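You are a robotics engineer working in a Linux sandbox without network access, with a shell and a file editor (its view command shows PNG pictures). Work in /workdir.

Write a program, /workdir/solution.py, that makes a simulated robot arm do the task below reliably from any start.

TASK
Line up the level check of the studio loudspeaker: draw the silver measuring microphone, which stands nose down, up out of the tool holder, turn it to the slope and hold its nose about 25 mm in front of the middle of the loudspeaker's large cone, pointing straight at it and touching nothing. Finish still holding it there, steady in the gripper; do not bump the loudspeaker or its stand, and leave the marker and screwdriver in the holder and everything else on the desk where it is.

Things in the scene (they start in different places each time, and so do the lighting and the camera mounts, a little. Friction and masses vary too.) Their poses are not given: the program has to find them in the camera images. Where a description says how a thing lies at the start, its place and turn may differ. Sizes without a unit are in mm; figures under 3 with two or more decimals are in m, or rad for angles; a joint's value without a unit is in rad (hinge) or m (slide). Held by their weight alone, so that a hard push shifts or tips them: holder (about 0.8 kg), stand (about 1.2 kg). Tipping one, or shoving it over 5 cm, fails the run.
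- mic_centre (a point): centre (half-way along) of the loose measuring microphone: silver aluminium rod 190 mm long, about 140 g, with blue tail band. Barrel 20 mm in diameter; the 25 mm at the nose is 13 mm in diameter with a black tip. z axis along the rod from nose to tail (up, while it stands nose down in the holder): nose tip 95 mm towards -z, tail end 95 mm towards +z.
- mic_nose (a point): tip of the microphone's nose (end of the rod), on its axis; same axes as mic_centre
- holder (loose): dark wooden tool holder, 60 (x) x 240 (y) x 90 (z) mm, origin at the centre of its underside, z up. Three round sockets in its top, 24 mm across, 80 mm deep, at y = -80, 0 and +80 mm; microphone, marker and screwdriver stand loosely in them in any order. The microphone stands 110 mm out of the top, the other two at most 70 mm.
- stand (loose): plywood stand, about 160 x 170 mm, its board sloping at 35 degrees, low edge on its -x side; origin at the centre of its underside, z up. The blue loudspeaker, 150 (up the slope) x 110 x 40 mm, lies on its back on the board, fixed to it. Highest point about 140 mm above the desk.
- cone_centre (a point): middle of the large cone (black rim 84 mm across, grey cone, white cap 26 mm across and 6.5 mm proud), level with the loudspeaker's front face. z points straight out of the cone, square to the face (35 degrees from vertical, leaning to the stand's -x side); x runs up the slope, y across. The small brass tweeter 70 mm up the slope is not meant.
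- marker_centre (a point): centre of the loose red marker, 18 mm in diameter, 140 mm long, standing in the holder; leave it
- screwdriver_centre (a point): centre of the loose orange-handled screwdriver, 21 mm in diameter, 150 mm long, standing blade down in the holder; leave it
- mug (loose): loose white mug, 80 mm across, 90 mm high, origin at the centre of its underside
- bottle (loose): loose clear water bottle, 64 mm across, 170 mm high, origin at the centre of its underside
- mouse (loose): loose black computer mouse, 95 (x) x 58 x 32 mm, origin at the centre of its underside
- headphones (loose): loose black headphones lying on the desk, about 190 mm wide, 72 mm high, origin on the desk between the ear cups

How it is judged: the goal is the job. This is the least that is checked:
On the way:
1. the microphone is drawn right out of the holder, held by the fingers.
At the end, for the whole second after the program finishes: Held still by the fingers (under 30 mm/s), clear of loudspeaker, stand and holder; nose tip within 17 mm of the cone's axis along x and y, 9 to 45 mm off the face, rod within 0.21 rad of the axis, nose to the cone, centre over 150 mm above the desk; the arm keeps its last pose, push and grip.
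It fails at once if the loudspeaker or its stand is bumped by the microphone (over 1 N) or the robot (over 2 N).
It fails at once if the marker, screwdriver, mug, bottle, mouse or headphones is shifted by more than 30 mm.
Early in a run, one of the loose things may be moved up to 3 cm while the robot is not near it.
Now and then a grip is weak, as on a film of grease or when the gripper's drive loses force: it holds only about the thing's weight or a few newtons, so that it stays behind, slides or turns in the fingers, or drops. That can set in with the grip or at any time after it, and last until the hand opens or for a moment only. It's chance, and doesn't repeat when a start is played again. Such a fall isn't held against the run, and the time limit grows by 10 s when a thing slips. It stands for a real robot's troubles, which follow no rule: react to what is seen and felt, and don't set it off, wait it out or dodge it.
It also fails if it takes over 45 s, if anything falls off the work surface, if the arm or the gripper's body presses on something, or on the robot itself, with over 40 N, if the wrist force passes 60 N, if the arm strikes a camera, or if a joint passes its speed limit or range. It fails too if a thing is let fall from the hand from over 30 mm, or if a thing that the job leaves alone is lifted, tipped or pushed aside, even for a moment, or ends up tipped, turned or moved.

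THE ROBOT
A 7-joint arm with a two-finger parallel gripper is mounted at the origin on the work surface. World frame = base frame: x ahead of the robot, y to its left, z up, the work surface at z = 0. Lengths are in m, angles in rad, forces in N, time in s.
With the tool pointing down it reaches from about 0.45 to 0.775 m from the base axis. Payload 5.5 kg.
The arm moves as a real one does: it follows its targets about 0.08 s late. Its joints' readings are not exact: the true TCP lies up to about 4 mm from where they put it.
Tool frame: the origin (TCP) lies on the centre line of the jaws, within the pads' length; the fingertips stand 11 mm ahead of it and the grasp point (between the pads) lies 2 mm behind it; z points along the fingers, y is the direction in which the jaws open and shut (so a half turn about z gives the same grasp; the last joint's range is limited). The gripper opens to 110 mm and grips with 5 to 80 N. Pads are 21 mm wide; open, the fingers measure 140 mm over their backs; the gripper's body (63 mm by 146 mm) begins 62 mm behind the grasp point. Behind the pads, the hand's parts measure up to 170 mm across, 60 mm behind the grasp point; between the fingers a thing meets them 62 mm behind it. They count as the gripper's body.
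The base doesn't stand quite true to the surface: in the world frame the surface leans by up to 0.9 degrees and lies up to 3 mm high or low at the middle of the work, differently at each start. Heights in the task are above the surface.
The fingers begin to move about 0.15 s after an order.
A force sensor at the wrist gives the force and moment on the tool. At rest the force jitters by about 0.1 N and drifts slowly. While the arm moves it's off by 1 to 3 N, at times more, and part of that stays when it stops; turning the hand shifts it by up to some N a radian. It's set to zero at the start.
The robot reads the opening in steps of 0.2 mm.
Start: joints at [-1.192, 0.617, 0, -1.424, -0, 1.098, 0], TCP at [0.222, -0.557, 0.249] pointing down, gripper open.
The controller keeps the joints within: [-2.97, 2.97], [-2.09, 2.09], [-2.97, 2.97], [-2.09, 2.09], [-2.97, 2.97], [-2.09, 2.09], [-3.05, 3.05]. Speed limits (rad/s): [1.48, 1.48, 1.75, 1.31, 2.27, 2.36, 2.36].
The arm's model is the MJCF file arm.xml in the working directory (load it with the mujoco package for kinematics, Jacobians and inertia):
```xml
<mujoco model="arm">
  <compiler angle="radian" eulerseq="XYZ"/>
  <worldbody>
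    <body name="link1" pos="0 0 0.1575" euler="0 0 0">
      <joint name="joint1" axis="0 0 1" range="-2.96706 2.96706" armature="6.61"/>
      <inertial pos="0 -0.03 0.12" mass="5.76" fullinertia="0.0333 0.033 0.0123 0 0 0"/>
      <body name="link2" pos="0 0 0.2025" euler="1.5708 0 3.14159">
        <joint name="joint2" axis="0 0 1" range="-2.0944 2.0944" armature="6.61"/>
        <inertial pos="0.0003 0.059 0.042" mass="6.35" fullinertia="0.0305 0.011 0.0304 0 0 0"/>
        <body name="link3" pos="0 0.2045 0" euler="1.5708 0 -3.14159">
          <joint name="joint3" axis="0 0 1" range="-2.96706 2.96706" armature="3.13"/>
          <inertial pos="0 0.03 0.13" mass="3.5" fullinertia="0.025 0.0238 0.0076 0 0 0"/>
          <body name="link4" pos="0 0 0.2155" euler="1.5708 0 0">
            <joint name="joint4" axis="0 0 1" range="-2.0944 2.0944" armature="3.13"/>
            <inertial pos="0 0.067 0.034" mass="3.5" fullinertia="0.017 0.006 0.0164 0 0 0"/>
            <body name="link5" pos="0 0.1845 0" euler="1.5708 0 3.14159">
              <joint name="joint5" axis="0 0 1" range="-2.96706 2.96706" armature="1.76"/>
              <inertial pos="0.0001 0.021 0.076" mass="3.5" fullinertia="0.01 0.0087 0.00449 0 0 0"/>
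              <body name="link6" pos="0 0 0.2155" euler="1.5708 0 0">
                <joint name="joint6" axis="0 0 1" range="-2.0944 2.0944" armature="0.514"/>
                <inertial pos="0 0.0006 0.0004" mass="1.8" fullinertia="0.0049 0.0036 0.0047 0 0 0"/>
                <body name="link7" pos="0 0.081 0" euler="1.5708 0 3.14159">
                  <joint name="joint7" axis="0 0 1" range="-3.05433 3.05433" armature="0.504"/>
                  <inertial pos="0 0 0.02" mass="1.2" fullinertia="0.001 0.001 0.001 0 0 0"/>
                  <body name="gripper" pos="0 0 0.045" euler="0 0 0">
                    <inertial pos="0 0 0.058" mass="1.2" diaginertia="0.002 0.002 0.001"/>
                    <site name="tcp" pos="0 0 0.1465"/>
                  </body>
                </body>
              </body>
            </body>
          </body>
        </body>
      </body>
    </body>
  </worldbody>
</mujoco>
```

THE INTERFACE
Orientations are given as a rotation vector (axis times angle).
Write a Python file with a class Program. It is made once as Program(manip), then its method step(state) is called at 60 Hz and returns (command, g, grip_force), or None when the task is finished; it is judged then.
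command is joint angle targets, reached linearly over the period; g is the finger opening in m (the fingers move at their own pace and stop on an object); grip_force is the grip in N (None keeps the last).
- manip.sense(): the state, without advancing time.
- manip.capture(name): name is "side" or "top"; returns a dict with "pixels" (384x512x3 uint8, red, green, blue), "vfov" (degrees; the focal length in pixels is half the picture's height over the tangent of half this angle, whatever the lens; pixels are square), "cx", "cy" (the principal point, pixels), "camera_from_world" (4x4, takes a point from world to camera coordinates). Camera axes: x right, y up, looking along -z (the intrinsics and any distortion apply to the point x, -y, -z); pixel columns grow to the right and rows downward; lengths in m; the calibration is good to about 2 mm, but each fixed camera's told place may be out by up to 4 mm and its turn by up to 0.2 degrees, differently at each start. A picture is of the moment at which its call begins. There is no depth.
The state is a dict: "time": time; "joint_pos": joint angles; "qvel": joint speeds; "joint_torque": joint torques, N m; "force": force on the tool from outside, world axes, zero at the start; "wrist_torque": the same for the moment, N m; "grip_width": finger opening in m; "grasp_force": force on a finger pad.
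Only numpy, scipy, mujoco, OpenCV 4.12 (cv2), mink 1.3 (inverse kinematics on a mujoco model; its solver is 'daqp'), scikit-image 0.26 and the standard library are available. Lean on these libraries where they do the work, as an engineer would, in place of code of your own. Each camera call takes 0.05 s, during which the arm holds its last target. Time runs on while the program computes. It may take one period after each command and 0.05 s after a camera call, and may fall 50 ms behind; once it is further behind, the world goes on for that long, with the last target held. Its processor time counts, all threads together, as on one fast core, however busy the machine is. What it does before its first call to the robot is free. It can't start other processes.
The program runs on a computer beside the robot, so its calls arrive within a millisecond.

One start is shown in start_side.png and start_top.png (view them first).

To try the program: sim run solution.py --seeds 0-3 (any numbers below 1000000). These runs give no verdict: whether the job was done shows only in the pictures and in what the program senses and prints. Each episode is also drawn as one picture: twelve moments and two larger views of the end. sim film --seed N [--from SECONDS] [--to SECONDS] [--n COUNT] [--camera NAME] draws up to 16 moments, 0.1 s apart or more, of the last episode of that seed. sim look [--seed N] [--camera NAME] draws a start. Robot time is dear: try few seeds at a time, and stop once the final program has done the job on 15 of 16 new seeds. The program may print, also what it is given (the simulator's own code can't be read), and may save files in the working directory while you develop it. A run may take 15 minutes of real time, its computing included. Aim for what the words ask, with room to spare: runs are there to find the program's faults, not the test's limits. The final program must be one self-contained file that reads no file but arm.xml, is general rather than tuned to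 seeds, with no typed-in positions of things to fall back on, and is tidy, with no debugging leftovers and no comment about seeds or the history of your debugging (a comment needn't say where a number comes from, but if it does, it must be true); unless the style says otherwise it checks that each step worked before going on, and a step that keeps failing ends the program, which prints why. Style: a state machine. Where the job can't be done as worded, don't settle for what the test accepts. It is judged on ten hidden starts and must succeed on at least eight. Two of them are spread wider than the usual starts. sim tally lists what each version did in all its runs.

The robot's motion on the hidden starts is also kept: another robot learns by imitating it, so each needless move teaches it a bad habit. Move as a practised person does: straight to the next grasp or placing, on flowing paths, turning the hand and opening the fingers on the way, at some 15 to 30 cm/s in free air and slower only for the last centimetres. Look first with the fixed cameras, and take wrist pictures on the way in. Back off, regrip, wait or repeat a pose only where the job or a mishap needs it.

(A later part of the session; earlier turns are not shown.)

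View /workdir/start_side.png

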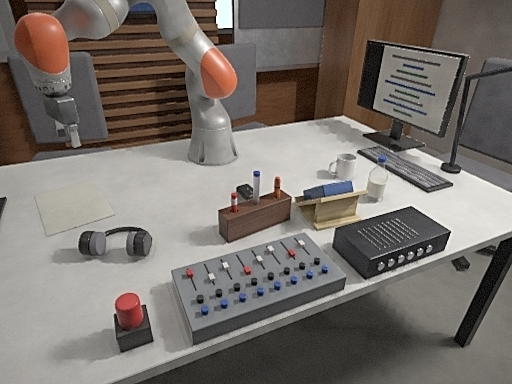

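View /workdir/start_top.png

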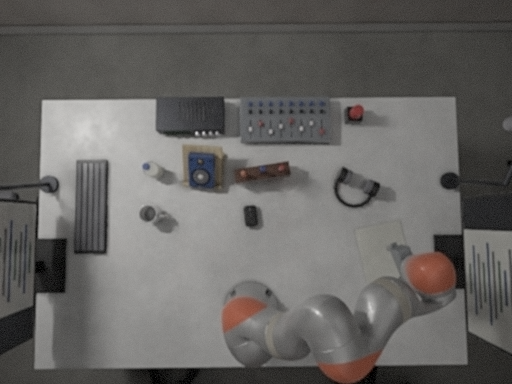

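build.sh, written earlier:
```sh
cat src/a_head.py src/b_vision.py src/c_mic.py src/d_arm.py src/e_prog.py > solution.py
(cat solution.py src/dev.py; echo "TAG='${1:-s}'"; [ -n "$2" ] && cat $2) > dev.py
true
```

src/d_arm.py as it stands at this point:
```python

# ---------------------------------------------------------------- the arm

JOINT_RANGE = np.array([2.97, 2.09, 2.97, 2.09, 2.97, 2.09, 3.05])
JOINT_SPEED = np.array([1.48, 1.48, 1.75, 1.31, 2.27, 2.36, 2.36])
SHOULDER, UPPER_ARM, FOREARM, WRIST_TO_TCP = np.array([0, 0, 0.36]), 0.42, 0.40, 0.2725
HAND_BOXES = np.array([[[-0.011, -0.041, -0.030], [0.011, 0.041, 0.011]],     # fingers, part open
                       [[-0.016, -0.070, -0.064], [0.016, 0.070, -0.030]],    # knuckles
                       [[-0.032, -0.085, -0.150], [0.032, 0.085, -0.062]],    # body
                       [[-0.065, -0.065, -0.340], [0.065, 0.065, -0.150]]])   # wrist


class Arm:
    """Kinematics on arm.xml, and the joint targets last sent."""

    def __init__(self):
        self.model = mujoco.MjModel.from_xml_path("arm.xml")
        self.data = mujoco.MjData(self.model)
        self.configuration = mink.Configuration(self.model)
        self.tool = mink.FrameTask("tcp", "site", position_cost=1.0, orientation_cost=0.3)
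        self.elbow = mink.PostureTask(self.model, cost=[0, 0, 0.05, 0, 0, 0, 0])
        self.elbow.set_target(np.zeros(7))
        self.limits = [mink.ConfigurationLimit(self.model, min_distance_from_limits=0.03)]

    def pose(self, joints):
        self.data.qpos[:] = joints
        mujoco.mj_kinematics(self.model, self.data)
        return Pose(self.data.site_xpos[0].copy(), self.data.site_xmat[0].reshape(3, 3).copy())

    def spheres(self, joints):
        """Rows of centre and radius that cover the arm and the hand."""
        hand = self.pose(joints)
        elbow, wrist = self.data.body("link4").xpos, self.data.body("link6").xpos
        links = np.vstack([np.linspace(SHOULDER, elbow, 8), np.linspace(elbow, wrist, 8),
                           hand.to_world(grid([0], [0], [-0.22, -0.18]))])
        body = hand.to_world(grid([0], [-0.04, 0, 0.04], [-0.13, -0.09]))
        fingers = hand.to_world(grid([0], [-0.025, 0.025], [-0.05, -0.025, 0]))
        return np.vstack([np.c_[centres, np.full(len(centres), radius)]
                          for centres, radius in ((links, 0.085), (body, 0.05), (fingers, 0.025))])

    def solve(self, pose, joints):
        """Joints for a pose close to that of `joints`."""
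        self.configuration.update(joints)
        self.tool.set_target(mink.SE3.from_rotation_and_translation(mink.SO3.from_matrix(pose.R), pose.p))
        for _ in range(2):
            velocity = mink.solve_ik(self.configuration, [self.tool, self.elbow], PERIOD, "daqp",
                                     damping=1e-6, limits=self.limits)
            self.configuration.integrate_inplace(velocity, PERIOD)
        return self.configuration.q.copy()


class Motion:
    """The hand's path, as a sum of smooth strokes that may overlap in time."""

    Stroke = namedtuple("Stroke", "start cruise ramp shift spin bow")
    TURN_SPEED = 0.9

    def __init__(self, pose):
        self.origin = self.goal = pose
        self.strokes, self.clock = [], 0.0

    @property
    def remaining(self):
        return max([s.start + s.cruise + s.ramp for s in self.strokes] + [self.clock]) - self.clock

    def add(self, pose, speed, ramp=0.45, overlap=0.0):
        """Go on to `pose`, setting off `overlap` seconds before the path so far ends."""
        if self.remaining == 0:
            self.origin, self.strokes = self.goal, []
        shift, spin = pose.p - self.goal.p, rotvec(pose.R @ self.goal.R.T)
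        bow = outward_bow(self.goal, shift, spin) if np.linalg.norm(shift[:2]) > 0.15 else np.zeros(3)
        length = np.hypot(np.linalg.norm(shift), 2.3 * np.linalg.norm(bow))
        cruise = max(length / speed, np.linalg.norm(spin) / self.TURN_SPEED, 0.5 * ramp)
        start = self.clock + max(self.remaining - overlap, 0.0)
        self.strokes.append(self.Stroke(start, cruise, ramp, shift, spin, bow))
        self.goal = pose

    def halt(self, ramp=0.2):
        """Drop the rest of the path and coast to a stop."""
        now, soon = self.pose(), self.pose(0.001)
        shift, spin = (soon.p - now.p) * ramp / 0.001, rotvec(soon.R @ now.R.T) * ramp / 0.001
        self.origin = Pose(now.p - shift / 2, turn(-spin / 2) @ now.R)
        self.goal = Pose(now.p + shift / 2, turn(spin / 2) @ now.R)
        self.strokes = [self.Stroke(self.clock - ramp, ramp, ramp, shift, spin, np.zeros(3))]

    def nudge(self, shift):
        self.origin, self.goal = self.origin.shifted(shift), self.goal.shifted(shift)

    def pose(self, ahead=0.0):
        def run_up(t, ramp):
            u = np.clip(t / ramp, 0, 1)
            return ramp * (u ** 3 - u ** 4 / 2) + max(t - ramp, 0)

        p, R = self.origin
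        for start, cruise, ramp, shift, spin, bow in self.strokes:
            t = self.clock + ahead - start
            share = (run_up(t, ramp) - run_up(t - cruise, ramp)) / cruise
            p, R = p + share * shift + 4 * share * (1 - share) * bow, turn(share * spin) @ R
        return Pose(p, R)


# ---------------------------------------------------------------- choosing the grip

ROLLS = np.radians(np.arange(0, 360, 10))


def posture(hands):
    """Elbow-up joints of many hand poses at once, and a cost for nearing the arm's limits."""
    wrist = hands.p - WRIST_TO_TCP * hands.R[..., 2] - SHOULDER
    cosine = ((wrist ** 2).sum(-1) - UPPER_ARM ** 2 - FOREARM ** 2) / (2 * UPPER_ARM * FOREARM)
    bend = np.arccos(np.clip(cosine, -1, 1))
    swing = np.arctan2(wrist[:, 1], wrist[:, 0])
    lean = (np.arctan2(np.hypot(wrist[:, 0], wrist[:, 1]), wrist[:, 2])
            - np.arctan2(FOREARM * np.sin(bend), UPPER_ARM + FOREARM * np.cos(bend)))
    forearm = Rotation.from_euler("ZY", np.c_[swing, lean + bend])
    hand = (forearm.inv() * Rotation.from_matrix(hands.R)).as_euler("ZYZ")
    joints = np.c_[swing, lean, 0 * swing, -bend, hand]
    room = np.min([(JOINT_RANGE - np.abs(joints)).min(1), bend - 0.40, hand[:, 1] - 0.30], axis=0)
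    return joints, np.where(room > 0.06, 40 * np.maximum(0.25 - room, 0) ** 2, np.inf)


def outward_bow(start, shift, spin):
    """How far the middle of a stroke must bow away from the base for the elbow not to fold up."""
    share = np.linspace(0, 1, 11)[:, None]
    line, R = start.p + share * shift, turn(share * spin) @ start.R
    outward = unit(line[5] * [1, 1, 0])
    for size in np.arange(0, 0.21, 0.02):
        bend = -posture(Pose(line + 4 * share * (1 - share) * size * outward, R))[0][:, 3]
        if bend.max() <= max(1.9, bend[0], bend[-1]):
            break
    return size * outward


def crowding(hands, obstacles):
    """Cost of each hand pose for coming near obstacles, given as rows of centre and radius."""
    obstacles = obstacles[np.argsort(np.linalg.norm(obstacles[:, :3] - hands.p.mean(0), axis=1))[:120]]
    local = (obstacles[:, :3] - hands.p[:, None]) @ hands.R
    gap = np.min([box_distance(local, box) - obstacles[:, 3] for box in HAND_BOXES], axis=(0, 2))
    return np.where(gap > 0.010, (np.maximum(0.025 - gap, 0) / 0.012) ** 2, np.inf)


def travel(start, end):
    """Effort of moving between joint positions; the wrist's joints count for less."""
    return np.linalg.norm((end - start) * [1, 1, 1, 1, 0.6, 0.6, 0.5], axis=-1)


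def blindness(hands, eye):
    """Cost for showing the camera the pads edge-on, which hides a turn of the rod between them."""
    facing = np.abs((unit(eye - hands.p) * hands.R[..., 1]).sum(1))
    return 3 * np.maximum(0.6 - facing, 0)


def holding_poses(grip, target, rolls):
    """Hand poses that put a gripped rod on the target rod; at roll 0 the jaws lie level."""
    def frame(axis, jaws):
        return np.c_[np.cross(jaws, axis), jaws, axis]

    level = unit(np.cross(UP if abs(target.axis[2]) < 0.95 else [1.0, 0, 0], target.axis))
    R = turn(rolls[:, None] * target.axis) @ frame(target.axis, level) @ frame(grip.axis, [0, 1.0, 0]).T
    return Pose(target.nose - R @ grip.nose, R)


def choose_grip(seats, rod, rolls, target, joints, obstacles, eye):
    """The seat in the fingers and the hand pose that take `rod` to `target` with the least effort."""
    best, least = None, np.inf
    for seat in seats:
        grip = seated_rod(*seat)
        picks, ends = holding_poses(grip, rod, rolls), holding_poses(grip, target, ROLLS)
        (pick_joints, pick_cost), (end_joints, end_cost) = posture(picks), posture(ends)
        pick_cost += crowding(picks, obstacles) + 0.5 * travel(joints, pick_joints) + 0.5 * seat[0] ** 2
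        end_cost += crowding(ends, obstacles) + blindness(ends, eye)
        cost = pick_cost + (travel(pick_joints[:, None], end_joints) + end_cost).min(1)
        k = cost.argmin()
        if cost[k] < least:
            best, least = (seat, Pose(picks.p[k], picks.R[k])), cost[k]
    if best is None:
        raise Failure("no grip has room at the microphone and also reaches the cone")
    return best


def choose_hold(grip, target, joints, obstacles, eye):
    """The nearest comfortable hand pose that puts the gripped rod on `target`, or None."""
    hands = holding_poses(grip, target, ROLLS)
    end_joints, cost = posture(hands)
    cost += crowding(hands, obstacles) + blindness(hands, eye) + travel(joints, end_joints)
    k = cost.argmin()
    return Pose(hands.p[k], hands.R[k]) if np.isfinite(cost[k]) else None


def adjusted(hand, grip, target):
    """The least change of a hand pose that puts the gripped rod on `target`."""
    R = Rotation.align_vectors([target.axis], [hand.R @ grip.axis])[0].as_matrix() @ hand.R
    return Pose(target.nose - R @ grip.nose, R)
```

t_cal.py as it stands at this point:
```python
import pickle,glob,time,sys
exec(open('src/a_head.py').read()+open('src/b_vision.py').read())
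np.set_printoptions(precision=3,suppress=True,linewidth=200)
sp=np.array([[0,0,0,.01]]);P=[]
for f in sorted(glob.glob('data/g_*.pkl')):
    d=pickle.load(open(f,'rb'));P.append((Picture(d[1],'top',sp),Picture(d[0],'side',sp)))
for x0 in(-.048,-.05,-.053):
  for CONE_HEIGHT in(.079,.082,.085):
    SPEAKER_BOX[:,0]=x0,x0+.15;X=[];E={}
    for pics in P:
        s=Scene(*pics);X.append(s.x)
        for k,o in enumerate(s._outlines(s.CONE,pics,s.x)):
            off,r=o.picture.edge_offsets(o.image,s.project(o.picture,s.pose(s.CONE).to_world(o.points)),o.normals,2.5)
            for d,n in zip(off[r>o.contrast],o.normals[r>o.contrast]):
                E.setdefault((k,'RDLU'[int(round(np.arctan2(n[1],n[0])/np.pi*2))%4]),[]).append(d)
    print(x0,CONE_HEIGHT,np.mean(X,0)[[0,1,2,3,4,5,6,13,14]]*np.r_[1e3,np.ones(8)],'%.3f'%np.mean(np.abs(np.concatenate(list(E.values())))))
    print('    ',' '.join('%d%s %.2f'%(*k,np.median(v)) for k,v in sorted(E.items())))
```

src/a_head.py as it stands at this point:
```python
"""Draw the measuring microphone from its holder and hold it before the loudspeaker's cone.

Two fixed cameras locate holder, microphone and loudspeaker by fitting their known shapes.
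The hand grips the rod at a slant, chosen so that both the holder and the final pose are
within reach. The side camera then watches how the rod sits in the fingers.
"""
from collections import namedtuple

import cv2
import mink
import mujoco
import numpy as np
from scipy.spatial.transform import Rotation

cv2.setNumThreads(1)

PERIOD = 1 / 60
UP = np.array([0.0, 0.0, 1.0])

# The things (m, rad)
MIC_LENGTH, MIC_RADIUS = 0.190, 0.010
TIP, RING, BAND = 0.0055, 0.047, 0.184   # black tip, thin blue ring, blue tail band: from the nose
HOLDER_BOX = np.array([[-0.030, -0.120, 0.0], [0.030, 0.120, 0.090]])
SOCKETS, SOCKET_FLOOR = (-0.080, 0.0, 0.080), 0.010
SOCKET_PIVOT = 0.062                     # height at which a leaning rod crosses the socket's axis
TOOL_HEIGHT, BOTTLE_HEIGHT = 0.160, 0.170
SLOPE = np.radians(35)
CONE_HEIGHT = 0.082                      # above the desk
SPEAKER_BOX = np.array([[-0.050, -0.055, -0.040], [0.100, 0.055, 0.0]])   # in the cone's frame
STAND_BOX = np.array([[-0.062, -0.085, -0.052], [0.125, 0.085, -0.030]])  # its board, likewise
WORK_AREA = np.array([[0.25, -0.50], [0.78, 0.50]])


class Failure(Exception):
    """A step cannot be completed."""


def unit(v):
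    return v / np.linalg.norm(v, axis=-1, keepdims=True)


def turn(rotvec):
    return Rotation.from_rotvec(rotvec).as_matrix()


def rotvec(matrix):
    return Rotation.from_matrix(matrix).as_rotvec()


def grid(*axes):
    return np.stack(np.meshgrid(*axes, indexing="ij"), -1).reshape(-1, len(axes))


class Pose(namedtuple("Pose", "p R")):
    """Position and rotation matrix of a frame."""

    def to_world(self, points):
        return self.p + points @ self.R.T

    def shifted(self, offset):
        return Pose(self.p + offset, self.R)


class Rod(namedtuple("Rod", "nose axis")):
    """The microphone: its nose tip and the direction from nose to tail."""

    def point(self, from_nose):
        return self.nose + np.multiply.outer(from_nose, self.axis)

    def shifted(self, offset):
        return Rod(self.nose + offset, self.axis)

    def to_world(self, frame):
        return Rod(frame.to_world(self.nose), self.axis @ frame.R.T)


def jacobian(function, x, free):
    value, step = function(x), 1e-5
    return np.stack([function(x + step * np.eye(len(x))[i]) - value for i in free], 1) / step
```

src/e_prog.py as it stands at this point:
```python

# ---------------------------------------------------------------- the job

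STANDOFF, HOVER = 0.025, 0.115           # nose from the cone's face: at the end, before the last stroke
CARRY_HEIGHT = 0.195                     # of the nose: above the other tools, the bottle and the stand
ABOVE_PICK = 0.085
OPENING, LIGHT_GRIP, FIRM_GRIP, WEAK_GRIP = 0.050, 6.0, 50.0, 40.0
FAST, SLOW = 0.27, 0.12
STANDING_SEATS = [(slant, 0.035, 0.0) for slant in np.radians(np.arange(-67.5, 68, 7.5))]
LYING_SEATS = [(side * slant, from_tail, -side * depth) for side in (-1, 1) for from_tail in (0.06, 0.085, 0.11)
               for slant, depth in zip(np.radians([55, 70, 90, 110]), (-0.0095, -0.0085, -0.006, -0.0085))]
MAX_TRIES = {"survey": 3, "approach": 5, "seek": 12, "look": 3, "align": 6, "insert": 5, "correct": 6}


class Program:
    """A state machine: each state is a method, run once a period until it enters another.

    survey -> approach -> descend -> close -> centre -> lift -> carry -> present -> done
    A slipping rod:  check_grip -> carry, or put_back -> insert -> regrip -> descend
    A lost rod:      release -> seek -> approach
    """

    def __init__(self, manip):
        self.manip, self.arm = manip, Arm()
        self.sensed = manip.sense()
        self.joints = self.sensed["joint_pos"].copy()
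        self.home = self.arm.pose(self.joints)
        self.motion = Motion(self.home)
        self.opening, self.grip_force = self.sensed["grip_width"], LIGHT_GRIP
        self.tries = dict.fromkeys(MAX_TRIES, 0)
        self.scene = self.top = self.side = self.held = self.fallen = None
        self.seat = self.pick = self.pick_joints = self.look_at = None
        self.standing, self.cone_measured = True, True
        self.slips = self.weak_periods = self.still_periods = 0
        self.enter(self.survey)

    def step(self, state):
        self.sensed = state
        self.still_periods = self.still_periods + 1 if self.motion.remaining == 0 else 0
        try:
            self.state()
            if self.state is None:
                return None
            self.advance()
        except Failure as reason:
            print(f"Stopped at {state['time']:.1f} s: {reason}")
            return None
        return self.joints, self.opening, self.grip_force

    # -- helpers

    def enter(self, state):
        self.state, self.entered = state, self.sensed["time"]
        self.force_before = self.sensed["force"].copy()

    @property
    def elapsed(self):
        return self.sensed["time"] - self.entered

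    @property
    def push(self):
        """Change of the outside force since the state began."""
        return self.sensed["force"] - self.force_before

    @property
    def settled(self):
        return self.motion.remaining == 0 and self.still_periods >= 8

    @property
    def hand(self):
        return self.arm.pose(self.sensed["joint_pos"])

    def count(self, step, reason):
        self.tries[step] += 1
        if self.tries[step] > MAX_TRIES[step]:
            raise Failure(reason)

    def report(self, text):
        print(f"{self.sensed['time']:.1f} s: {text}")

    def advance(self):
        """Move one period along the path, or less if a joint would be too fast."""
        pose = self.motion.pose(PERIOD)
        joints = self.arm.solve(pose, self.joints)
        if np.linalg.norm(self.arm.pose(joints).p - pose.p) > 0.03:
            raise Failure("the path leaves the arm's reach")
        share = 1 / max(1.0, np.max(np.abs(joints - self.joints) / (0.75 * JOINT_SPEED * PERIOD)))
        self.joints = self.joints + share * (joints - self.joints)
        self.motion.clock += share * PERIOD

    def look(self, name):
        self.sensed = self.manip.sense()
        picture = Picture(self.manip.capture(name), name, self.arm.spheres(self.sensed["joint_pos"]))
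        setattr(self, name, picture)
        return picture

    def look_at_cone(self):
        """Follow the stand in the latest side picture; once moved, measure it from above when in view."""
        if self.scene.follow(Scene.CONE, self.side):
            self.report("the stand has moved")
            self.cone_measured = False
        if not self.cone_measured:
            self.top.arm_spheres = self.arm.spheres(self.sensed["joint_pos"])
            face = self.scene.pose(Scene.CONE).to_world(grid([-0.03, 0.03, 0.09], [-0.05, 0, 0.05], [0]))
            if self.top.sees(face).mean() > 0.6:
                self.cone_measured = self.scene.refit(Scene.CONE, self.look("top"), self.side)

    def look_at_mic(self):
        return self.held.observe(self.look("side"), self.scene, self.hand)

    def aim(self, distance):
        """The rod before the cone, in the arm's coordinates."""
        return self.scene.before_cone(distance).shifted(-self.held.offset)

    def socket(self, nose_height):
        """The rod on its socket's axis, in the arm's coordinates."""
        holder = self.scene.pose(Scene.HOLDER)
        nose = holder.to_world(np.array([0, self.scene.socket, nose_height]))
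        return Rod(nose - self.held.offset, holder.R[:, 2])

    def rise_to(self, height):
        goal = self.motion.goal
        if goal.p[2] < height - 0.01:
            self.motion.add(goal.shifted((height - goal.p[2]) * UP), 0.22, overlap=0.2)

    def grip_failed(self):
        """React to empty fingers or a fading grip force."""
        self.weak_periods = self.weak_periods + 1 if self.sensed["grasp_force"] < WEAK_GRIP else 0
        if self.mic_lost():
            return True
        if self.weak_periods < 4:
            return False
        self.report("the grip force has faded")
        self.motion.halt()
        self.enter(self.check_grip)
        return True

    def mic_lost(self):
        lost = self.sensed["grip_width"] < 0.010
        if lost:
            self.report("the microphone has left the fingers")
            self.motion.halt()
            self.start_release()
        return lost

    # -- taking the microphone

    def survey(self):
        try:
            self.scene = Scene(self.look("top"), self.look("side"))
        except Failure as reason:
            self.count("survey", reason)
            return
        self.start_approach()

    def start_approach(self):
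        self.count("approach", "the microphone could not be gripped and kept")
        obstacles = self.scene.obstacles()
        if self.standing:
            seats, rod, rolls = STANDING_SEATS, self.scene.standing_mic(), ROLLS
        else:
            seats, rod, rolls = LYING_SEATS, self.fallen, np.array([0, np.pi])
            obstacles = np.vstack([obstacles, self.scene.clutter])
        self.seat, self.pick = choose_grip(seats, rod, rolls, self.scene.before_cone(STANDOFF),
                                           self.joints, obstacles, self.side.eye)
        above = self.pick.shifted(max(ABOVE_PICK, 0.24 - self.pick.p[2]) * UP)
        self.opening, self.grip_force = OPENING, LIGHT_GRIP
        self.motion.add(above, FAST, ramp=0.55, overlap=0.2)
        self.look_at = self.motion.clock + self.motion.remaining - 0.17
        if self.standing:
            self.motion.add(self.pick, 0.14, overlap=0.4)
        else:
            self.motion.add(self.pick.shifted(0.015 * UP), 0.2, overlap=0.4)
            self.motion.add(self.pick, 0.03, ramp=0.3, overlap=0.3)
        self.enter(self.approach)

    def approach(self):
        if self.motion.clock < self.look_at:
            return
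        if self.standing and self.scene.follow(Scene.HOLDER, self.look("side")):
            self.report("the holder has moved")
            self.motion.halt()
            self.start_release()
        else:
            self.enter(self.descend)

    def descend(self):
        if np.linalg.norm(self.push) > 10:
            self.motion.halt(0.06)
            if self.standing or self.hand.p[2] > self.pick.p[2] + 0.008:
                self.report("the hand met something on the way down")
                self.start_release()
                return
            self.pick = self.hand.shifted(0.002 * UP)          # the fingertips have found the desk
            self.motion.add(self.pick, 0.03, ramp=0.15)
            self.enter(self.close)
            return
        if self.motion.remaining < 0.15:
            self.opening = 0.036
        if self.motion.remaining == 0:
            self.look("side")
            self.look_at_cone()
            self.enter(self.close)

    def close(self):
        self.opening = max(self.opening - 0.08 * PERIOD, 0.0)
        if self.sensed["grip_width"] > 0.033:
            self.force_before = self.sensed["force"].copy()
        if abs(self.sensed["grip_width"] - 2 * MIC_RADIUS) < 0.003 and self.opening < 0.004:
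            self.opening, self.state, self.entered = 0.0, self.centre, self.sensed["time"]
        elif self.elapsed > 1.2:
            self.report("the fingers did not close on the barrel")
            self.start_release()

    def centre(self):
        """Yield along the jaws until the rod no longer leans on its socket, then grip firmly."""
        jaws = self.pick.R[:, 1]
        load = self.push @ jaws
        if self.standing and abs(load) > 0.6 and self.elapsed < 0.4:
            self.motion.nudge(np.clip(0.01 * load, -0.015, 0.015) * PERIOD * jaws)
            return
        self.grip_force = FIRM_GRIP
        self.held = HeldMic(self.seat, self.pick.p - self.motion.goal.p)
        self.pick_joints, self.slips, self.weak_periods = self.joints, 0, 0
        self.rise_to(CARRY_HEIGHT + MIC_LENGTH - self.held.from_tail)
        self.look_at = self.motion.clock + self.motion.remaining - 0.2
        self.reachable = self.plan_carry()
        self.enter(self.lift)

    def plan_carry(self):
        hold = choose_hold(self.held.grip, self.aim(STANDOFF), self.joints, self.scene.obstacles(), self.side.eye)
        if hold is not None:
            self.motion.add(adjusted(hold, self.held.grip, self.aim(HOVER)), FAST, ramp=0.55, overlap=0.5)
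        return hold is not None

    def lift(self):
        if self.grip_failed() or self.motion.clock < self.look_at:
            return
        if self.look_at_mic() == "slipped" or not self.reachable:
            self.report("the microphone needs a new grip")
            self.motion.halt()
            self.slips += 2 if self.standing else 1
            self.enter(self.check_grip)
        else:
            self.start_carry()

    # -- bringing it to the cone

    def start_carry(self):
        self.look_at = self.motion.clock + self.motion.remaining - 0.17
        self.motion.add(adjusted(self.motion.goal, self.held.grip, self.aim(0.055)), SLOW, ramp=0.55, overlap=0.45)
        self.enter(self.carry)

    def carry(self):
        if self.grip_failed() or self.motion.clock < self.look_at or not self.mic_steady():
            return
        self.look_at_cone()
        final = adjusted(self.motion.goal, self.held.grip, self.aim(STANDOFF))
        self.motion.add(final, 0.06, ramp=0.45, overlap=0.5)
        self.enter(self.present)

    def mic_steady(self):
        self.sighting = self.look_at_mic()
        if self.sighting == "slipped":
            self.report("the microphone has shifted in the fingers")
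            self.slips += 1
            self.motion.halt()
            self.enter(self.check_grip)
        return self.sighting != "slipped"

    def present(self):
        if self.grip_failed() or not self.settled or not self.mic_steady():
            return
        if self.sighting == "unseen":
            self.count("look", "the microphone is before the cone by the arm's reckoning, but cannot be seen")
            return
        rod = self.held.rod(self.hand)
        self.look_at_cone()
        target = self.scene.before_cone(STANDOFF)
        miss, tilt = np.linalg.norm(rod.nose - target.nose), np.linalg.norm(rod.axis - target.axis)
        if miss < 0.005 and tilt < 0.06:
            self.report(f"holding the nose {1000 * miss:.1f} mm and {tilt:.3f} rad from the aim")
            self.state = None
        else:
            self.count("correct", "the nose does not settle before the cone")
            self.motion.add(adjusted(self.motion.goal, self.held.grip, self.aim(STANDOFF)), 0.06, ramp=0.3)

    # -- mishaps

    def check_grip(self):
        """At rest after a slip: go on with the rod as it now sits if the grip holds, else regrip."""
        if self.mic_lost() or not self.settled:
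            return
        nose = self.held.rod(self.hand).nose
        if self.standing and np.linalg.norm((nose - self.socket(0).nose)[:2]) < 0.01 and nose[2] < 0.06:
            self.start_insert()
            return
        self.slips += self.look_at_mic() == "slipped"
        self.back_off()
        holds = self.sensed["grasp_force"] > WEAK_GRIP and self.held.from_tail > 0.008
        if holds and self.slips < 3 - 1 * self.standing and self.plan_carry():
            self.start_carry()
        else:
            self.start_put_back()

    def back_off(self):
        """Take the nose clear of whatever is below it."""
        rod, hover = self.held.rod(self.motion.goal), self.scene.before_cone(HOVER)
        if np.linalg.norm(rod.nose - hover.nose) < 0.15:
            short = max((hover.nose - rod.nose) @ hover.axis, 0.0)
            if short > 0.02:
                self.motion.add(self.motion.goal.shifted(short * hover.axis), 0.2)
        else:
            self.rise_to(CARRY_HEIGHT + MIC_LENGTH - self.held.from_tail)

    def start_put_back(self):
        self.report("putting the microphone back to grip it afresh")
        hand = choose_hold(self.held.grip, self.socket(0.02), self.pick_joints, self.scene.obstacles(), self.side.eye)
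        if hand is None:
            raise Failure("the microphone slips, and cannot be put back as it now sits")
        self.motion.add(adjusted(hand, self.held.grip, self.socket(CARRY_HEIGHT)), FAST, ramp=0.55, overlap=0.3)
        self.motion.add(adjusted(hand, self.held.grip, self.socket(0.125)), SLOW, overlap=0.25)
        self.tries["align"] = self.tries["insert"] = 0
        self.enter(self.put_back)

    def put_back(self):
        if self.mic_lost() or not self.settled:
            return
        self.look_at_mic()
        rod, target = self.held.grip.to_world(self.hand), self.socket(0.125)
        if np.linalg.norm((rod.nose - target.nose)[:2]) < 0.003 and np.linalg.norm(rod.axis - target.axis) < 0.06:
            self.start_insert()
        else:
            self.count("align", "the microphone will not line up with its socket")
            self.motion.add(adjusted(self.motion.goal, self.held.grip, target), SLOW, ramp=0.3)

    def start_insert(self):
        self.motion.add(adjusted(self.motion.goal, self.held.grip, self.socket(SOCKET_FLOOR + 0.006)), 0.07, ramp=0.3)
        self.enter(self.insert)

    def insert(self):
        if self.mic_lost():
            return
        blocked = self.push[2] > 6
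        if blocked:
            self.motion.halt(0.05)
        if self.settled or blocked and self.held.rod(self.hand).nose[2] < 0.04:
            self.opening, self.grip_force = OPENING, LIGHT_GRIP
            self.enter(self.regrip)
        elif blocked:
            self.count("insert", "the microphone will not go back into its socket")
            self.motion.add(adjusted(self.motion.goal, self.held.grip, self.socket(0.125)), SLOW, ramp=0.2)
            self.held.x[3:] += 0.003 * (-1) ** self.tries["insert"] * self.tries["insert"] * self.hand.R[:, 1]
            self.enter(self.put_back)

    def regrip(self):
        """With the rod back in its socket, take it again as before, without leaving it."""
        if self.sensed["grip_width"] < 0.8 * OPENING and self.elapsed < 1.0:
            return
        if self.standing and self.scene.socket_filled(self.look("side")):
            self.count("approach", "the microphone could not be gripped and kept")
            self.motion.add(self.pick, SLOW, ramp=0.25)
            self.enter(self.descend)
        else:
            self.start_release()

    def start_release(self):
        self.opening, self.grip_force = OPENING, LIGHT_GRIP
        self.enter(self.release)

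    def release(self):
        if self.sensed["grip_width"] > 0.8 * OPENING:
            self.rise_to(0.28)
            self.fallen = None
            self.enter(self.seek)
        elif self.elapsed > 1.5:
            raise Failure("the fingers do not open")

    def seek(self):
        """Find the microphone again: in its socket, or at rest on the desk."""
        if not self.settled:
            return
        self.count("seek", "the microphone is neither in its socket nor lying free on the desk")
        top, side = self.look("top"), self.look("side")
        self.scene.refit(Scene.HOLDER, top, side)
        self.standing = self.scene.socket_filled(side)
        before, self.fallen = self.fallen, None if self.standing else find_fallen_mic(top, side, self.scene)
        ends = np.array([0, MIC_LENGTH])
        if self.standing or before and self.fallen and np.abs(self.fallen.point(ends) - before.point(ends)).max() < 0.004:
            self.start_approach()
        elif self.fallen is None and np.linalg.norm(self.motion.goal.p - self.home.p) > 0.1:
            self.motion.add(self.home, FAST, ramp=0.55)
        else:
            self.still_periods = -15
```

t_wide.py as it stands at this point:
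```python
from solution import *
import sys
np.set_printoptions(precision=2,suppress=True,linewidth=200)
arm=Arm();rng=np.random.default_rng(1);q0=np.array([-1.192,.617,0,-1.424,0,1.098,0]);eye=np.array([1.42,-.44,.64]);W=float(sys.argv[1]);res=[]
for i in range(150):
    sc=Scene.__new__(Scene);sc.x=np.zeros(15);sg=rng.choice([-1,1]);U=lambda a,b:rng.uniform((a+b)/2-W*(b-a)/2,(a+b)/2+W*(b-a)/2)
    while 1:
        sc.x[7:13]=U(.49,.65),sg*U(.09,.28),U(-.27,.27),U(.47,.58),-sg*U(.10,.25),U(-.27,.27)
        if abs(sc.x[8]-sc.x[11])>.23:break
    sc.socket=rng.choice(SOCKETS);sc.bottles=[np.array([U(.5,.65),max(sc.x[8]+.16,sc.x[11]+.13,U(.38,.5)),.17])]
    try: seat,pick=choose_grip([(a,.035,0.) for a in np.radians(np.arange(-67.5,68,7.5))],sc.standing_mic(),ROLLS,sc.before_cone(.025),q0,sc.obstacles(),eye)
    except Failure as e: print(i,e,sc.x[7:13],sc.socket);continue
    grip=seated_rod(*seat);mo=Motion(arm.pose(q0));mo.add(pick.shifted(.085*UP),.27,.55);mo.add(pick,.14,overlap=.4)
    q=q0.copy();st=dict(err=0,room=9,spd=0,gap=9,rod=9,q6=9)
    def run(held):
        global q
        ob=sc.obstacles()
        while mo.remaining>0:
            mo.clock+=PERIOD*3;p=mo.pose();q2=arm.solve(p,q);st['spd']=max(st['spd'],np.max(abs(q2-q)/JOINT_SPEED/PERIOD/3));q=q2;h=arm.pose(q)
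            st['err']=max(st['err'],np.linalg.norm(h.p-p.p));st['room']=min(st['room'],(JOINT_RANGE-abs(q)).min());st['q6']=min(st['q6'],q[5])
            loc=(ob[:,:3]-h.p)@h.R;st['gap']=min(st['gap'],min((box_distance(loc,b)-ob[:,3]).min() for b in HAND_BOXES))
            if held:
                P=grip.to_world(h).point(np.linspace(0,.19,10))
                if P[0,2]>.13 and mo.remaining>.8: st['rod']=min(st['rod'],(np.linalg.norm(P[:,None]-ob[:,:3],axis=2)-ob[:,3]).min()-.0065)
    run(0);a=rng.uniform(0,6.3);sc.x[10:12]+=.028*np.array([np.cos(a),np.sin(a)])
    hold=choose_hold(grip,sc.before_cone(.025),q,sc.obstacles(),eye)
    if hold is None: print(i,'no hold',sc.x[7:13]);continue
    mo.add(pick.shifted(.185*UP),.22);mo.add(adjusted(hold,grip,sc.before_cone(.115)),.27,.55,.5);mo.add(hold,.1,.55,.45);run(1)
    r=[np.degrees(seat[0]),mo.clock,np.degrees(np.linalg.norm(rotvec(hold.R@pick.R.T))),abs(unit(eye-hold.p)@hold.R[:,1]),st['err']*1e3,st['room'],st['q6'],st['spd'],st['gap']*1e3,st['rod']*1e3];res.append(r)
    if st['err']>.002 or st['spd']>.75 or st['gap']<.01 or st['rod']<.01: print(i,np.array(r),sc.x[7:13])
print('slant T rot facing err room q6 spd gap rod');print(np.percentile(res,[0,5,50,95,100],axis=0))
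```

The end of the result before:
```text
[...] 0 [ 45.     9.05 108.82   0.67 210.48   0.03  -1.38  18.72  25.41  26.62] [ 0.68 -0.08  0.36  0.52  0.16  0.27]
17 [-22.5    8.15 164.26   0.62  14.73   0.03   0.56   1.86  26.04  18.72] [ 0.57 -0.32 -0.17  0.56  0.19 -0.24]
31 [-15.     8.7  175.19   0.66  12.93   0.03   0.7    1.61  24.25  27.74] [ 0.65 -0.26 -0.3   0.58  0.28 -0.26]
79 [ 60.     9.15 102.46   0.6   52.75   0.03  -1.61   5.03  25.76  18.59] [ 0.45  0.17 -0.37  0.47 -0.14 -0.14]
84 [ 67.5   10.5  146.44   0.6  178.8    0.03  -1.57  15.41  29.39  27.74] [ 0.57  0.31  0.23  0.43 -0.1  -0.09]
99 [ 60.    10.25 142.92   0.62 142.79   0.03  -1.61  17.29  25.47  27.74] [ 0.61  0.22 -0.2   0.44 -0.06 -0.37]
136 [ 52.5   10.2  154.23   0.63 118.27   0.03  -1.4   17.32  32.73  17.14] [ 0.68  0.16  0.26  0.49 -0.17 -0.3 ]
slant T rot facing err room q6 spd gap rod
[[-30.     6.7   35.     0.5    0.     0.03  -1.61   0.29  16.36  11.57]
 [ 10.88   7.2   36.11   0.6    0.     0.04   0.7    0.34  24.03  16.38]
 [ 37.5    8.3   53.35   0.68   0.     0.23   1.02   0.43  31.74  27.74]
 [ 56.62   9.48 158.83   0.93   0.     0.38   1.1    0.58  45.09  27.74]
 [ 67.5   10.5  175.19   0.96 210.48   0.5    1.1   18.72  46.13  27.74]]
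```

```bash
cd /workdir; python - <<'E'
s=open('src/d_arm.py').read()
s=s.replace("bow = outward_bow(self.goal, shift, spin) if","bow = route(self.goal, pose)[0] if")
a=s.index("def outward_bow(");b=s.index("def crowding(")
s=s[:a]+'''def route(start, end):
    """How far a stroke must bow away from the base to spare the elbow, and whether it is then passable."""
    share = np.linspace(0, 1, 13)[:, None]
    line, R = start.p + share * (end.p - start.p), turn(share * rotvec(end.R @ start.R.T)) @ start.R
    outward = unit(line[6] * [1, 1, 0])
    for size in np.arange(0, 0.17, 0.04):
        joints, cost = posture(Pose(line + 4 * share * (1 - share) * size * outward, R))
        bend = -joints[:, 3]
        if bend.max() <= max(1.9, bend[0], bend[-1]):
            break
    return size * outward, np.isfinite(cost[2:]).all() and np.abs(np.diff(joints, axis=0)).max() < 0.6


'''+s[b:]
s=s.replace("[1, 1, 1, 1, 0.6, 0.6, 0.5]","[1, 1, 1, 1, 0.7, 0.7, 0.7]")
a=s.index("def choose_grip(");b=s.index("def adjusted(")
s=s[:a]+'''def turning(a, b):
    """Angle between each of the rotations a and each of the rotations b."""
    return np.arccos(np.clip((a.reshape(-1, 9) @ b.reshape(-1, 9).T - 1) / 2, -1, 1))


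def holds(grip, target, obstacles, eye):
    """The hand poses that put the gripped rod on `target`, their joints and their costs."""
    hands = holding_poses(grip, target, ROLLS)
    joints, cost = posture(hands)
    return hands, joints, cost + crowding(hands, obstacles) + blindness(hands, eye)


def choose_grip(seats, rod, rolls, target, hand, obstacles, eye):
    """The seat in the fingers and the hand pose that take `rod` to `target` with the least effort."""
    options = []
    for seat in seats:
        grip = seated_rod(*seat)
        picks = holding_poses(grip, rod, rolls)
        pick_joints, cost = posture(picks)
        cost += crowding(picks, obstacles) + 0.6 * turning(hand.R, picks.R)[0] + 0.5 * seat[0] ** 2
        ends, end_joints, end_cost = holds(grip, target, obstacles, eye)
        onward = 0.6 * (travel(pick_joints[:, None], end_joints) + turning(picks.R, ends.R)) + end_cost
        cost += onward.min(1)
        options += [(cost[k], seat, picks.pick(k), ends.pick(onward[k].argmin()))
                    for k in np.flatnonzero(np.isfinite(cost))]
    for _, seat, pick, end in sorted(options, key=lambda option: option[0])[:60]:
        if route(hand, pick.at_height(0.25))[1] and route(pick.at_height(0.35), end.at_height(0.30))[1]:
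            return seat, pick
    raise Failure("no grip has room at the microphone and also reaches the cone")


def choose_hold(grip, target, hand, obstacles, eye, like=None):
    """A comfortable pose with the rod on `target`, turned little from `hand` or `like`; or None."""
    hands, _, cost = holds(grip, target, obstacles, eye)
    cost += turning((like or hand).R, hands.R)[0]
    for k in np.argsort(cost)[:np.isfinite(cost).sum()]:
        if route(hand, hands.pick(k).at_height(0.30))[1]:
            return hands.pick(k)
    return None


'''+s[b:]
open('src/d_arm.py','w').write(s)
s=open('src/a_head.py').read()
s=s.replace('''        return Pose(self.p + offset, self.R)
''','''        return Pose(self.p + offset, self.R)

    def at_height(self, height):
        return Pose(np.array([*self.p[:2], height]), self.R)

    def pick(self, index):
        """One out of a stack of poses."""
        return Pose(self.p[index], self.R[index])
''')
s=s.replace("def pick(","def item(")
open('src/a_head.py','w').write(s)
s=open('src/d_arm.py').read().replace(".pick(",".item(");open('src/d_arm.py','w').write(s)
s=open('src/e_prog.py').read()
s=s.replace("self.joints, obstacles, self.side.eye)","self.motion.goal, obstacles, self.side.eye)")
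s=s.replace("self.aim(STANDOFF), self.joints, self.scene.obstacles(), self.side.eye)","self.aim(STANDOFF), self.motion.goal,\n                           self.scene.obstacles(), self.side.eye)")
s=s.replace("self.socket(0.02), self.pick_joints, self.scene.obstacles(), self.side.eye)","self.socket(0.02), self.motion.goal,\n                           self.scene.obstacles(), self.side.eye, self.pick if self.standing else None)")
s=s.replace("self.seat = self.pick = self.pick_joints =","self.seat = self.pick =").replace("self.pick_joints, self.slips, self.weak_periods = self.joints, 0, 0","self.slips = self.weak_periods = 0")
s=s.replace("self.pick.shifted(max(ABOVE_PICK, 0.24 - self.pick.p[2]) * UP)","self.pick.at_height(TRAVEL_HEIGHT)").replace("ABOVE_PICK = 0.085","TRAVEL_HEIGHT = 0.25                     # of the empty hand: above the microphone's tail")
s=s.replace("self.motion.add(goal.shifted((height - goal.p[2]) * UP), 0.22","self.motion.add(goal.at_height(height), 0.22")
open('src/e_prog.py','w').write(s)
E
sh build.sh; sed -i 's/sc.before_cone(.025),q0,/sc.before_cone(.025),arm.pose(q0),/; s/sc.before_cone(.025),q,/sc.before_cone(.025),pick.at_height(.35),/' t_wide.py
python t_wide.py 1 & python t_wide.py 1.5 > w.txt; wait; cat w.txt
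```

```text
0 [45.    7.55 86.25  0.62  0.    0.1   1.09  0.75 25.62 27.68] [ 0.64 -0.12  0.24  0.53  0.17  0.18]
4 [30.    7.15 68.92  0.64  0.    0.05  0.85  1.16 28.59 27.74] [ 0.63 -0.2  -0.13  0.57  0.15  0.01]
8 [37.5   6.65 40.19  0.6   0.    0.04  0.95  0.91 25.99 23.1 ] [ 0.53 -0.24 -0.16  0.55  0.13  0.18]
9 [37.5   6.9  44.43  0.59  0.    0.12  1.03  0.86 24.96 27.74] [ 0.52 -0.17 -0.27  0.49  0.14 -0.21]
11 [37.5   6.7  49.92  0.69  0.    0.08  1.    0.86 25.35 11.22] [ 0.5  -0.14  0.14  0.52  0.13 -0.07]
12 [30.    7.45 75.44  0.62  0.    0.09  0.94  1.09 37.09 27.74] [ 0.62 -0.23 -0.07  0.51  0.18 -0.21]
19 [45.    7.25 65.31  0.58  0.    0.07  1.1   0.82 22.91 27.74] [ 0.59 -0.16  0.14  0.48  0.19 -0.07]
20 [30.    7.15 55.03  0.58  0.    0.15  0.84  0.83 29.03 19.27] [ 0.55 -0.24  0.06  0.56  0.24  0.05]
24 [37.5   6.85 55.26  0.64  0.11  0.03  0.98  1.   26.51 27.74] [ 0.55 -0.11  0.05  0.48  0.12 -0.11]
26 [30.    7.2  66.45  0.6   0.    0.12  0.92  1.05 24.06 27.74] [ 0.63 -0.15 -0.26  0.55  0.13 -0.22]
33 [37.5   7.8  35.08  0.91  0.    0.19  1.02  0.75 27.61 27.74] [ 0.58 -0.24 -0.13  0.52  0.2   0.13]
39 [45.    7.1  77.    0.61  0.85  0.03  1.07  0.9  24.84 20.06] [ 0.59 -0.16  0.26  0.51  0.17  0.17]
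40 [30.    7.4  81.22  0.69  0.    0.15  0.89  1.01 35.45 27.74] [ 0.64 -0.21 -0.12  0.53  0.15 -0.1 ]
43 [37.5   7.1  78.52  0.65  0.06  0.03  0.94  0.99 44.9  16.6 ] [ 0.56 -0.18  0.16  0.52  0.2   0.2 ]
44 [30.    7.15 58.49  0.64  0.    0.06  0.88  0.99 25.15 27.74] [ 0.58 -0.2  -0.2   0.55  0.21 -0.04]
51 [37.5   6.85 41.15  0.64  1.44  0.03  0.93  0.94 25.2  25.58] [ 0.54 -0.23 -0.1   0.52  0.18  0.21]
52 [37.5   7.2  71.21  0.65  0.76  0.03  0.95  1.12 27.92 27.74] [ 0.63 -0.12 -0.04  0.52  0.14  0.05]
53 [37.5   7.55 35.27  0.89  0.    0.19  0.98  0.84 23.73 27.74] [ 0.59 -0.23 -0.2   0.52  0.22  0.25]
56 [30.    7.35 57.53  0.63  0.    0.08  0.9   0.95 25.7  27.74] [ 0.58 -0.18 -0.16  0.52  0.26 -0.06]
58 [30.    9.2  36.33  0.67  0.    0.11  0.92  0.75 40.69 21.3 ] [ 0.62  0.26 -0.12  0.56 -0.13 -0.  ]
59 [45.    6.65 39.39  0.7   3.77  0.03  1.08  0.98 25.89 27.74] [ 0.52 -0.16 -0.06  0.51  0.13  0.15]
65 [30.    7.45 35.6   0.79  0.    0.13  0.81  0.99 26.47 27.74] [ 0.63 -0.23 -0.16  0.54  0.2   0.23]
68 [37.5   7.65 35.18  0.9   0.    0.13  1.02  1.07 27.24 27.74] [ 0.64 -0.24 -0.12  0.51  0.19  0.11]
70 [30.    7.2  74.96  0.58  0.    0.09  0.78  1.13 37.38 27.74] [ 0.63 -0.15 -0.1   0.54  0.17  0.13]
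79 [45.    8.4  35.11  0.98  0.    0.19  1.1   0.88 23.04 23.16] [ 0.62 -0.27  0.18  0.5   0.18  0.05]
80 [30.    7.4  72.54  0.58  0.    0.18  0.79  1.03 30.96 27.74] [ 0.64 -0.18 -0.24  0.56  0.24  0.25]
86 [30.    7.7  35.05  0.88  0.    0.13  1.04  1.12 24.52 27.74] [ 0.64 -0.25 -0.1   0.5   0.22 -0.14]
91 [37.5   7.15 37.47  0.58  3.    0.03  0.95  0.89 25.75 27.74] [ 0.54 -0.24 -0.24  0.51  0.24  0.06]
92 [22.5   7.45 64.82  0.6   0.    0.14  0.64  1.11 36.54 24.43] [ 0.65 -0.2   0.04  0.57  0.26  0.27]
97 [45.    7.95 39.56  0.83  0.    0.04  1.04  0.95 22.87 27.74] [ 0.64 -0.21 -0.03  0.46  0.14  0.2 ]
103 [37.5   7.5  99.71  0.64  0.    0.09  0.91  0.93 34.12 27.74] [ 0.64 -0.23 -0.02  0.52  0.12  0.26]
109 [22.5   7.4  61.63  0.6   0.    0.29  0.84  0.77 38.77 20.14] [ 0.56 -0.27  0.1   0.56  0.27 -0.15]
112 [37.5   7.65 81.63  0.7   0.    0.15  0.96  0.8  31.54 27.74] [ 0.64 -0.12 -0.03  0.49  0.21  0.09]
113 [ 37.5    7.45 102.48   0.57   0.     0.11   0.92   0.78  45.08  24.89] [ 0.62 -0.18  0.21  0.52  0.14  0.14]
114 [45.    6.7  38.89  0.79  0.    0.09  1.1   0.8  24.21 17.31] [ 0.5  -0.19  0.24  0.46  0.12 -0.05]
115 [52.5   7.15 35.27  0.94  0.    0.14  1.1   0.85 36.45 27.74] [ 0.59 -0.18 -0.03  0.51  0.11  0.1 ]
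118 [37.5   8.15 35.15  0.98  0.    0.27  1.1   0.92 31.83 27.74] [ 0.65 -0.25 -0.19  0.49  0.25  0.06]
119 [37.5   7.2  80.54  0.67  0.    0.03  0.94  1.04 43.9  26.69] [ 0.61 -0.11  0.08  0.53  0.18  0.24]
124 [37.5   7.25 87.37  0.66  0.    0.09  0.97  0.95 34.47 19.3 ] [ 0.62 -0.22  0.23  0.55  0.22  0.2 ]
125 [37.5   7.25 66.7   0.63  0.    0.04  0.99  0.9  28.84 26.79] [ 0.54 -0.25 -0.02  0.47  0.25 -0.04]
126 [37.5   6.65 48.73  0.67  0.    0.09  1.    0.84 25.3  21.89] [ 0.51 -0.15 -0.09  0.52  0.12 -0.1 ]
130 [22.5   7.55 99.33  0.72  0.    0.11  0.7   1.19 45.07 22.74] [ 0.61 -0.27  0.1   0.54  0.23  0.08]
131 [30.    7.15 56.39  0.61  0.    0.18  0.9   0.79 31.61 15.35] [ 0.52 -0.18  0.09  0.53  0.24 -0.09]
135 [45.    6.9  81.32  0.64  4.1   0.03  1.05  0.88 33.73 27.74] [ 0.57 -0.16 -0.21  0.5   0.14  0.26]
136 [37.5   7.5  35.08  0.87  0.    0.16  1.05  0.84 26.2  27.74] [ 0.58 -0.24 -0.26  0.47  0.21  0.04]
137 [45.    7.15 80.98  0.63  0.    0.07  1.08  0.8  23.85 27.74] [ 0.57 -0.16  0.13  0.46  0.1  -0.1 ]
142 [37.5   6.55 40.3   0.59  2.4   0.03  0.96  0.98 25.94 23.52] [ 0.53 -0.25 -0.23  0.56  0.08  0.01]
143 [37.5   7.2  64.37  0.57  1.55  0.03  1.05  0.99 39.8  24.63] [ 0.57 -0.14  0.14  0.49  0.16 -0.26]
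146 [30.    8.   35.    0.81  0.    0.22  1.06  0.77 42.05 27.74] [ 0.65  0.14  0.03  0.58 -0.13  0.17]
147 [45.    6.95 35.08  0.67  2.28  0.03  1.04  1.02 22.12 19.78] [ 0.57 -0.24  0.25  0.48  0.1   0.13]
149 [45.    7.5  35.06  0.87  0.    0.12  1.1   0.88 22.82 27.74] [ 0.59 -0.23 -0.22  0.45  0.09 -0.21]
slant T rot facing err room q6 spd gap rod
[[ 15.     6.55  35.     0.49   0.     0.03   0.64   0.41  22.12  11.22]
 [ 22.5    6.75  35.01   0.58   0.     0.03   0.79   0.46  23.2   16.62]
 [ 37.5    7.7   37.1    0.69   0.     0.17   1.04   0.63  33.8   27.74]
 [ 45.     9.13  86.87   0.88   1.18   0.26   1.1    1.06  45.13  27.74]
 [ 52.5    9.4  117.63   0.98   4.1    0.31   1.1    1.19  45.5   27.74]]
4 [22.5   7.25 77.69  0.65  0.    0.15  0.7   1.13 34.31 27.74] [ 0.65 -0.21 -0.19  0.59  0.15  0.01]
11 [30.    7.2  60.79  0.67  0.    0.16  0.81  0.83 25.67 23.3 ] [ 0.55 -0.23 -0.04  0.52  0.27  0.18]
12 [45.    6.45 41.1   0.6   0.8   0.03  1.07  0.79 25.98 23.45] [ 0.5  -0.12 -0.15  0.5   0.16  0.38]
16 [30.    7.6  83.06  0.69  0.    0.09  0.8   1.07 43.28 27.74] [ 0.68 -0.1   0.4   0.54  0.14  0.11]
17 [22.5   7.35 74.21  0.62  0.    0.09  0.85  1.19 35.04 27.37] [ 0.57 -0.32 -0.17  0.56  0.19 -0.24]
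19 [37.5   7.2  98.05  0.63  0.    0.11  0.96  0.81 34.68 17.88] [ 0.6  -0.29  0.19  0.57  0.12  0.23]
32 [30.    7.5  60.13  0.67  0.    0.17  0.98  0.84 28.16 27.74] [ 0.58 -0.18  0.03  0.47  0.26 -0.18]
36 [45.    7.25 81.28  0.65  1.82  0.03  1.06  0.88 25.54 18.2 ] [ 0.6  -0.15  0.39  0.5   0.16  0.25]
37 [30.    7.8  96.78  0.65  0.    0.17  0.9   0.91 41.78 27.74] [ 0.68 -0.23 -0.18  0.54  0.13 -0.14]
40 [37.5   7.   35.7   0.71  0.8   0.03  0.94  0.97 25.93 14.23] [ 0.55 -0.18  0.24  0.53  0.21  0.3 ]
41 [30.    7.2  57.56  0.63  0.    0.06  0.9   0.97 24.44 27.74] [ 0.58 -0.21 -0.3   0.57  0.22 -0.06]
50 [15.    7.65 68.61  0.67  0.    0.08  0.51  0.89 45.29 27.74] [ 0.69 -0.05  0.26  0.57  0.25  0.17]
52 [37.5   7.5  95.04  0.63  0.    0.2   1.    0.8  32.07 27.74] [ 0.65 -0.19 -0.3   0.55  0.16 -0.  ]
53 [30.    7.   41.86  0.67  2.42  0.03  0.79  1.16 25.93 27.74] [ 0.57 -0.31 -0.22  0.54  0.19  0.23]
54 [30.    7.4  67.21  0.63  0.    0.1   0.79  1.07 42.16 27.74] [ 0.67 -0.22  0.39  0.54  0.27  0.32]
58 [37.5   7.5  80.54  0.66  0.    0.08  0.95  1.04 32.32 27.74] [ 0.65 -0.1   0.08  0.5   0.16  0.07]
64 [ 7.5   7.25 38.55  0.61  0.    0.14  0.57  0.76 46.24 27.74] [ 0.52 -0.11  0.22  0.55  0.28 -0.29]
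67 [22.5   8.65 36.31  0.69  0.    0.19  0.9   0.75 45.01 27.74] [ 0.66  0.17  0.15  0.6  -0.13  0.17]
70 [45.    7.6  94.98  0.62  0.    0.12  1.06  0.89 25.55 27.74] [ 0.68 -0.25  0.3   0.49  0.24  0.35]
76 [37.5   7.4  41.14  0.68  0.    0.11  0.92  1.02 31.17 27.74] [ 0.64 -0.22 -0.23  0.53  0.09  0.14]
79 [52.5   8.2  51.16  0.64  0.    0.1   1.1   0.79 26.   20.01] [ 0.45  0.17 -0.37  0.47 -0.14 -0.14]
80 [30.    8.55 35.06  0.97  0.    0.24  1.1   0.97 41.66 27.74] [ 0.67 -0.29 -0.16  0.48  0.24 -0.21]
84 [52.5   9.35 37.9   0.6   5.15  0.03  1.1   0.55 16.81 27.74] [ 0.57  0.31  0.23  0.43 -0.1  -0.09]
85 [37.5   7.2  43.01  0.61  4.68  0.03  0.95  0.91 25.99 27.74] [ 0.53 -0.27 -0.36  0.5   0.27  0.09]
86 [15.    7.6  80.04  0.7   0.    0.14  0.5   1.17 44.98 23.68] [ 0.69 -0.21  0.06  0.6   0.29  0.4 ]
90 [15.    8.2  35.03  0.83  0.    0.2   0.76  0.78 40.78 19.13] [ 0.67  0.11 -0.22  0.6  -0.24  0.03]
98 [37.5   6.75 66.81  0.7   0.    0.06  1.05  0.92 29.95 27.74] [ 0.56 -0.28  0.19  0.5   0.09 -0.21]
100 [37.5   6.45 39.75  0.7   0.    0.04  0.98  1.   25.39 17.54] [ 0.52 -0.17  0.24  0.57  0.05 -0.01]
107 [37.5   7.05 68.78  0.61  0.    0.11  0.98  0.8  26.99 27.74] [ 0.59 -0.2  -0.07  0.57  0.1   0.  ]
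109 [60.    7.4  36.82  0.94  0.    0.17  1.1   0.8  42.81 27.74] [ 0.6  -0.18 -0.04  0.49  0.08  0.15]
112 [37.5   8.6  35.34  0.98  0.    0.24  1.1   1.06 33.86 27.74] [ 0.68 -0.29 -0.28  0.47  0.28  0.09]
113 [30.    7.2  69.14  0.62  0.    0.09  0.78  1.17 38.93 27.61] [ 0.63 -0.07  0.12  0.54  0.2   0.36]
114 [37.5   7.15 70.91  0.66  3.36  0.03  1.02  1.05 28.01 27.74] [ 0.6  -0.13 -0.22  0.5   0.15 -0.13]
115 [37.5   8.95 35.01  0.81  0.    0.21  1.1   0.82 33.58 27.74] [ 0.67  0.18  0.07  0.52 -0.09  0.36]
122 [52.5   7.85 43.72  0.9   0.    0.11  1.1   0.85 44.8  27.74] [ 0.66 -0.17 -0.06  0.47  0.06 -0.12]
123 [30.    7.2  55.22  0.58  0.    0.07  0.9   0.99 37.9  27.74] [ 0.61 -0.3   0.3   0.56  0.2  -0.12]
132 [37.5   7.9  40.11  0.68  0.    0.13  0.93  0.76 34.41 27.74] [ 0.68  0.08  0.04  0.53 -0.2  -0.35]
135 [22.5   6.7  58.51  0.6   0.    0.19  0.87  0.78 26.7  20.75] [ 0.53 -0.21 -0.11  0.56  0.08 -0.39]
145 [37.5   7.45 70.41  0.64  0.    0.12  1.09  0.94 33.25 27.74] [ 0.65 -0.12  0.37  0.47  0.13 -0.31]
146 [15.    7.85 87.1   0.7   0.    0.15  0.62  1.2  45.52 24.5 ] [ 0.69 -0.13  0.2   0.57  0.26  0.02]
slant T rot facing err room q6 spd gap rod
[[  0.     6.45  35.     0.53   0.     0.03   0.5    0.4   15.01  11.4 ]
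 [  7.5    6.64  35.01   0.58   0.     0.03   0.66   0.46  23.03  15.4 ]
 [ 37.5    7.82  38.68   0.67   0.     0.17   0.99   0.63  34.34  27.74]
 [ 52.5    9.38  97.77   0.9    0.44   0.27   1.1    1.06  45.5   27.74]
 [ 67.5    9.8  138.98   0.98   5.15   0.33   1.1    1.2   46.35  27.74]]
```

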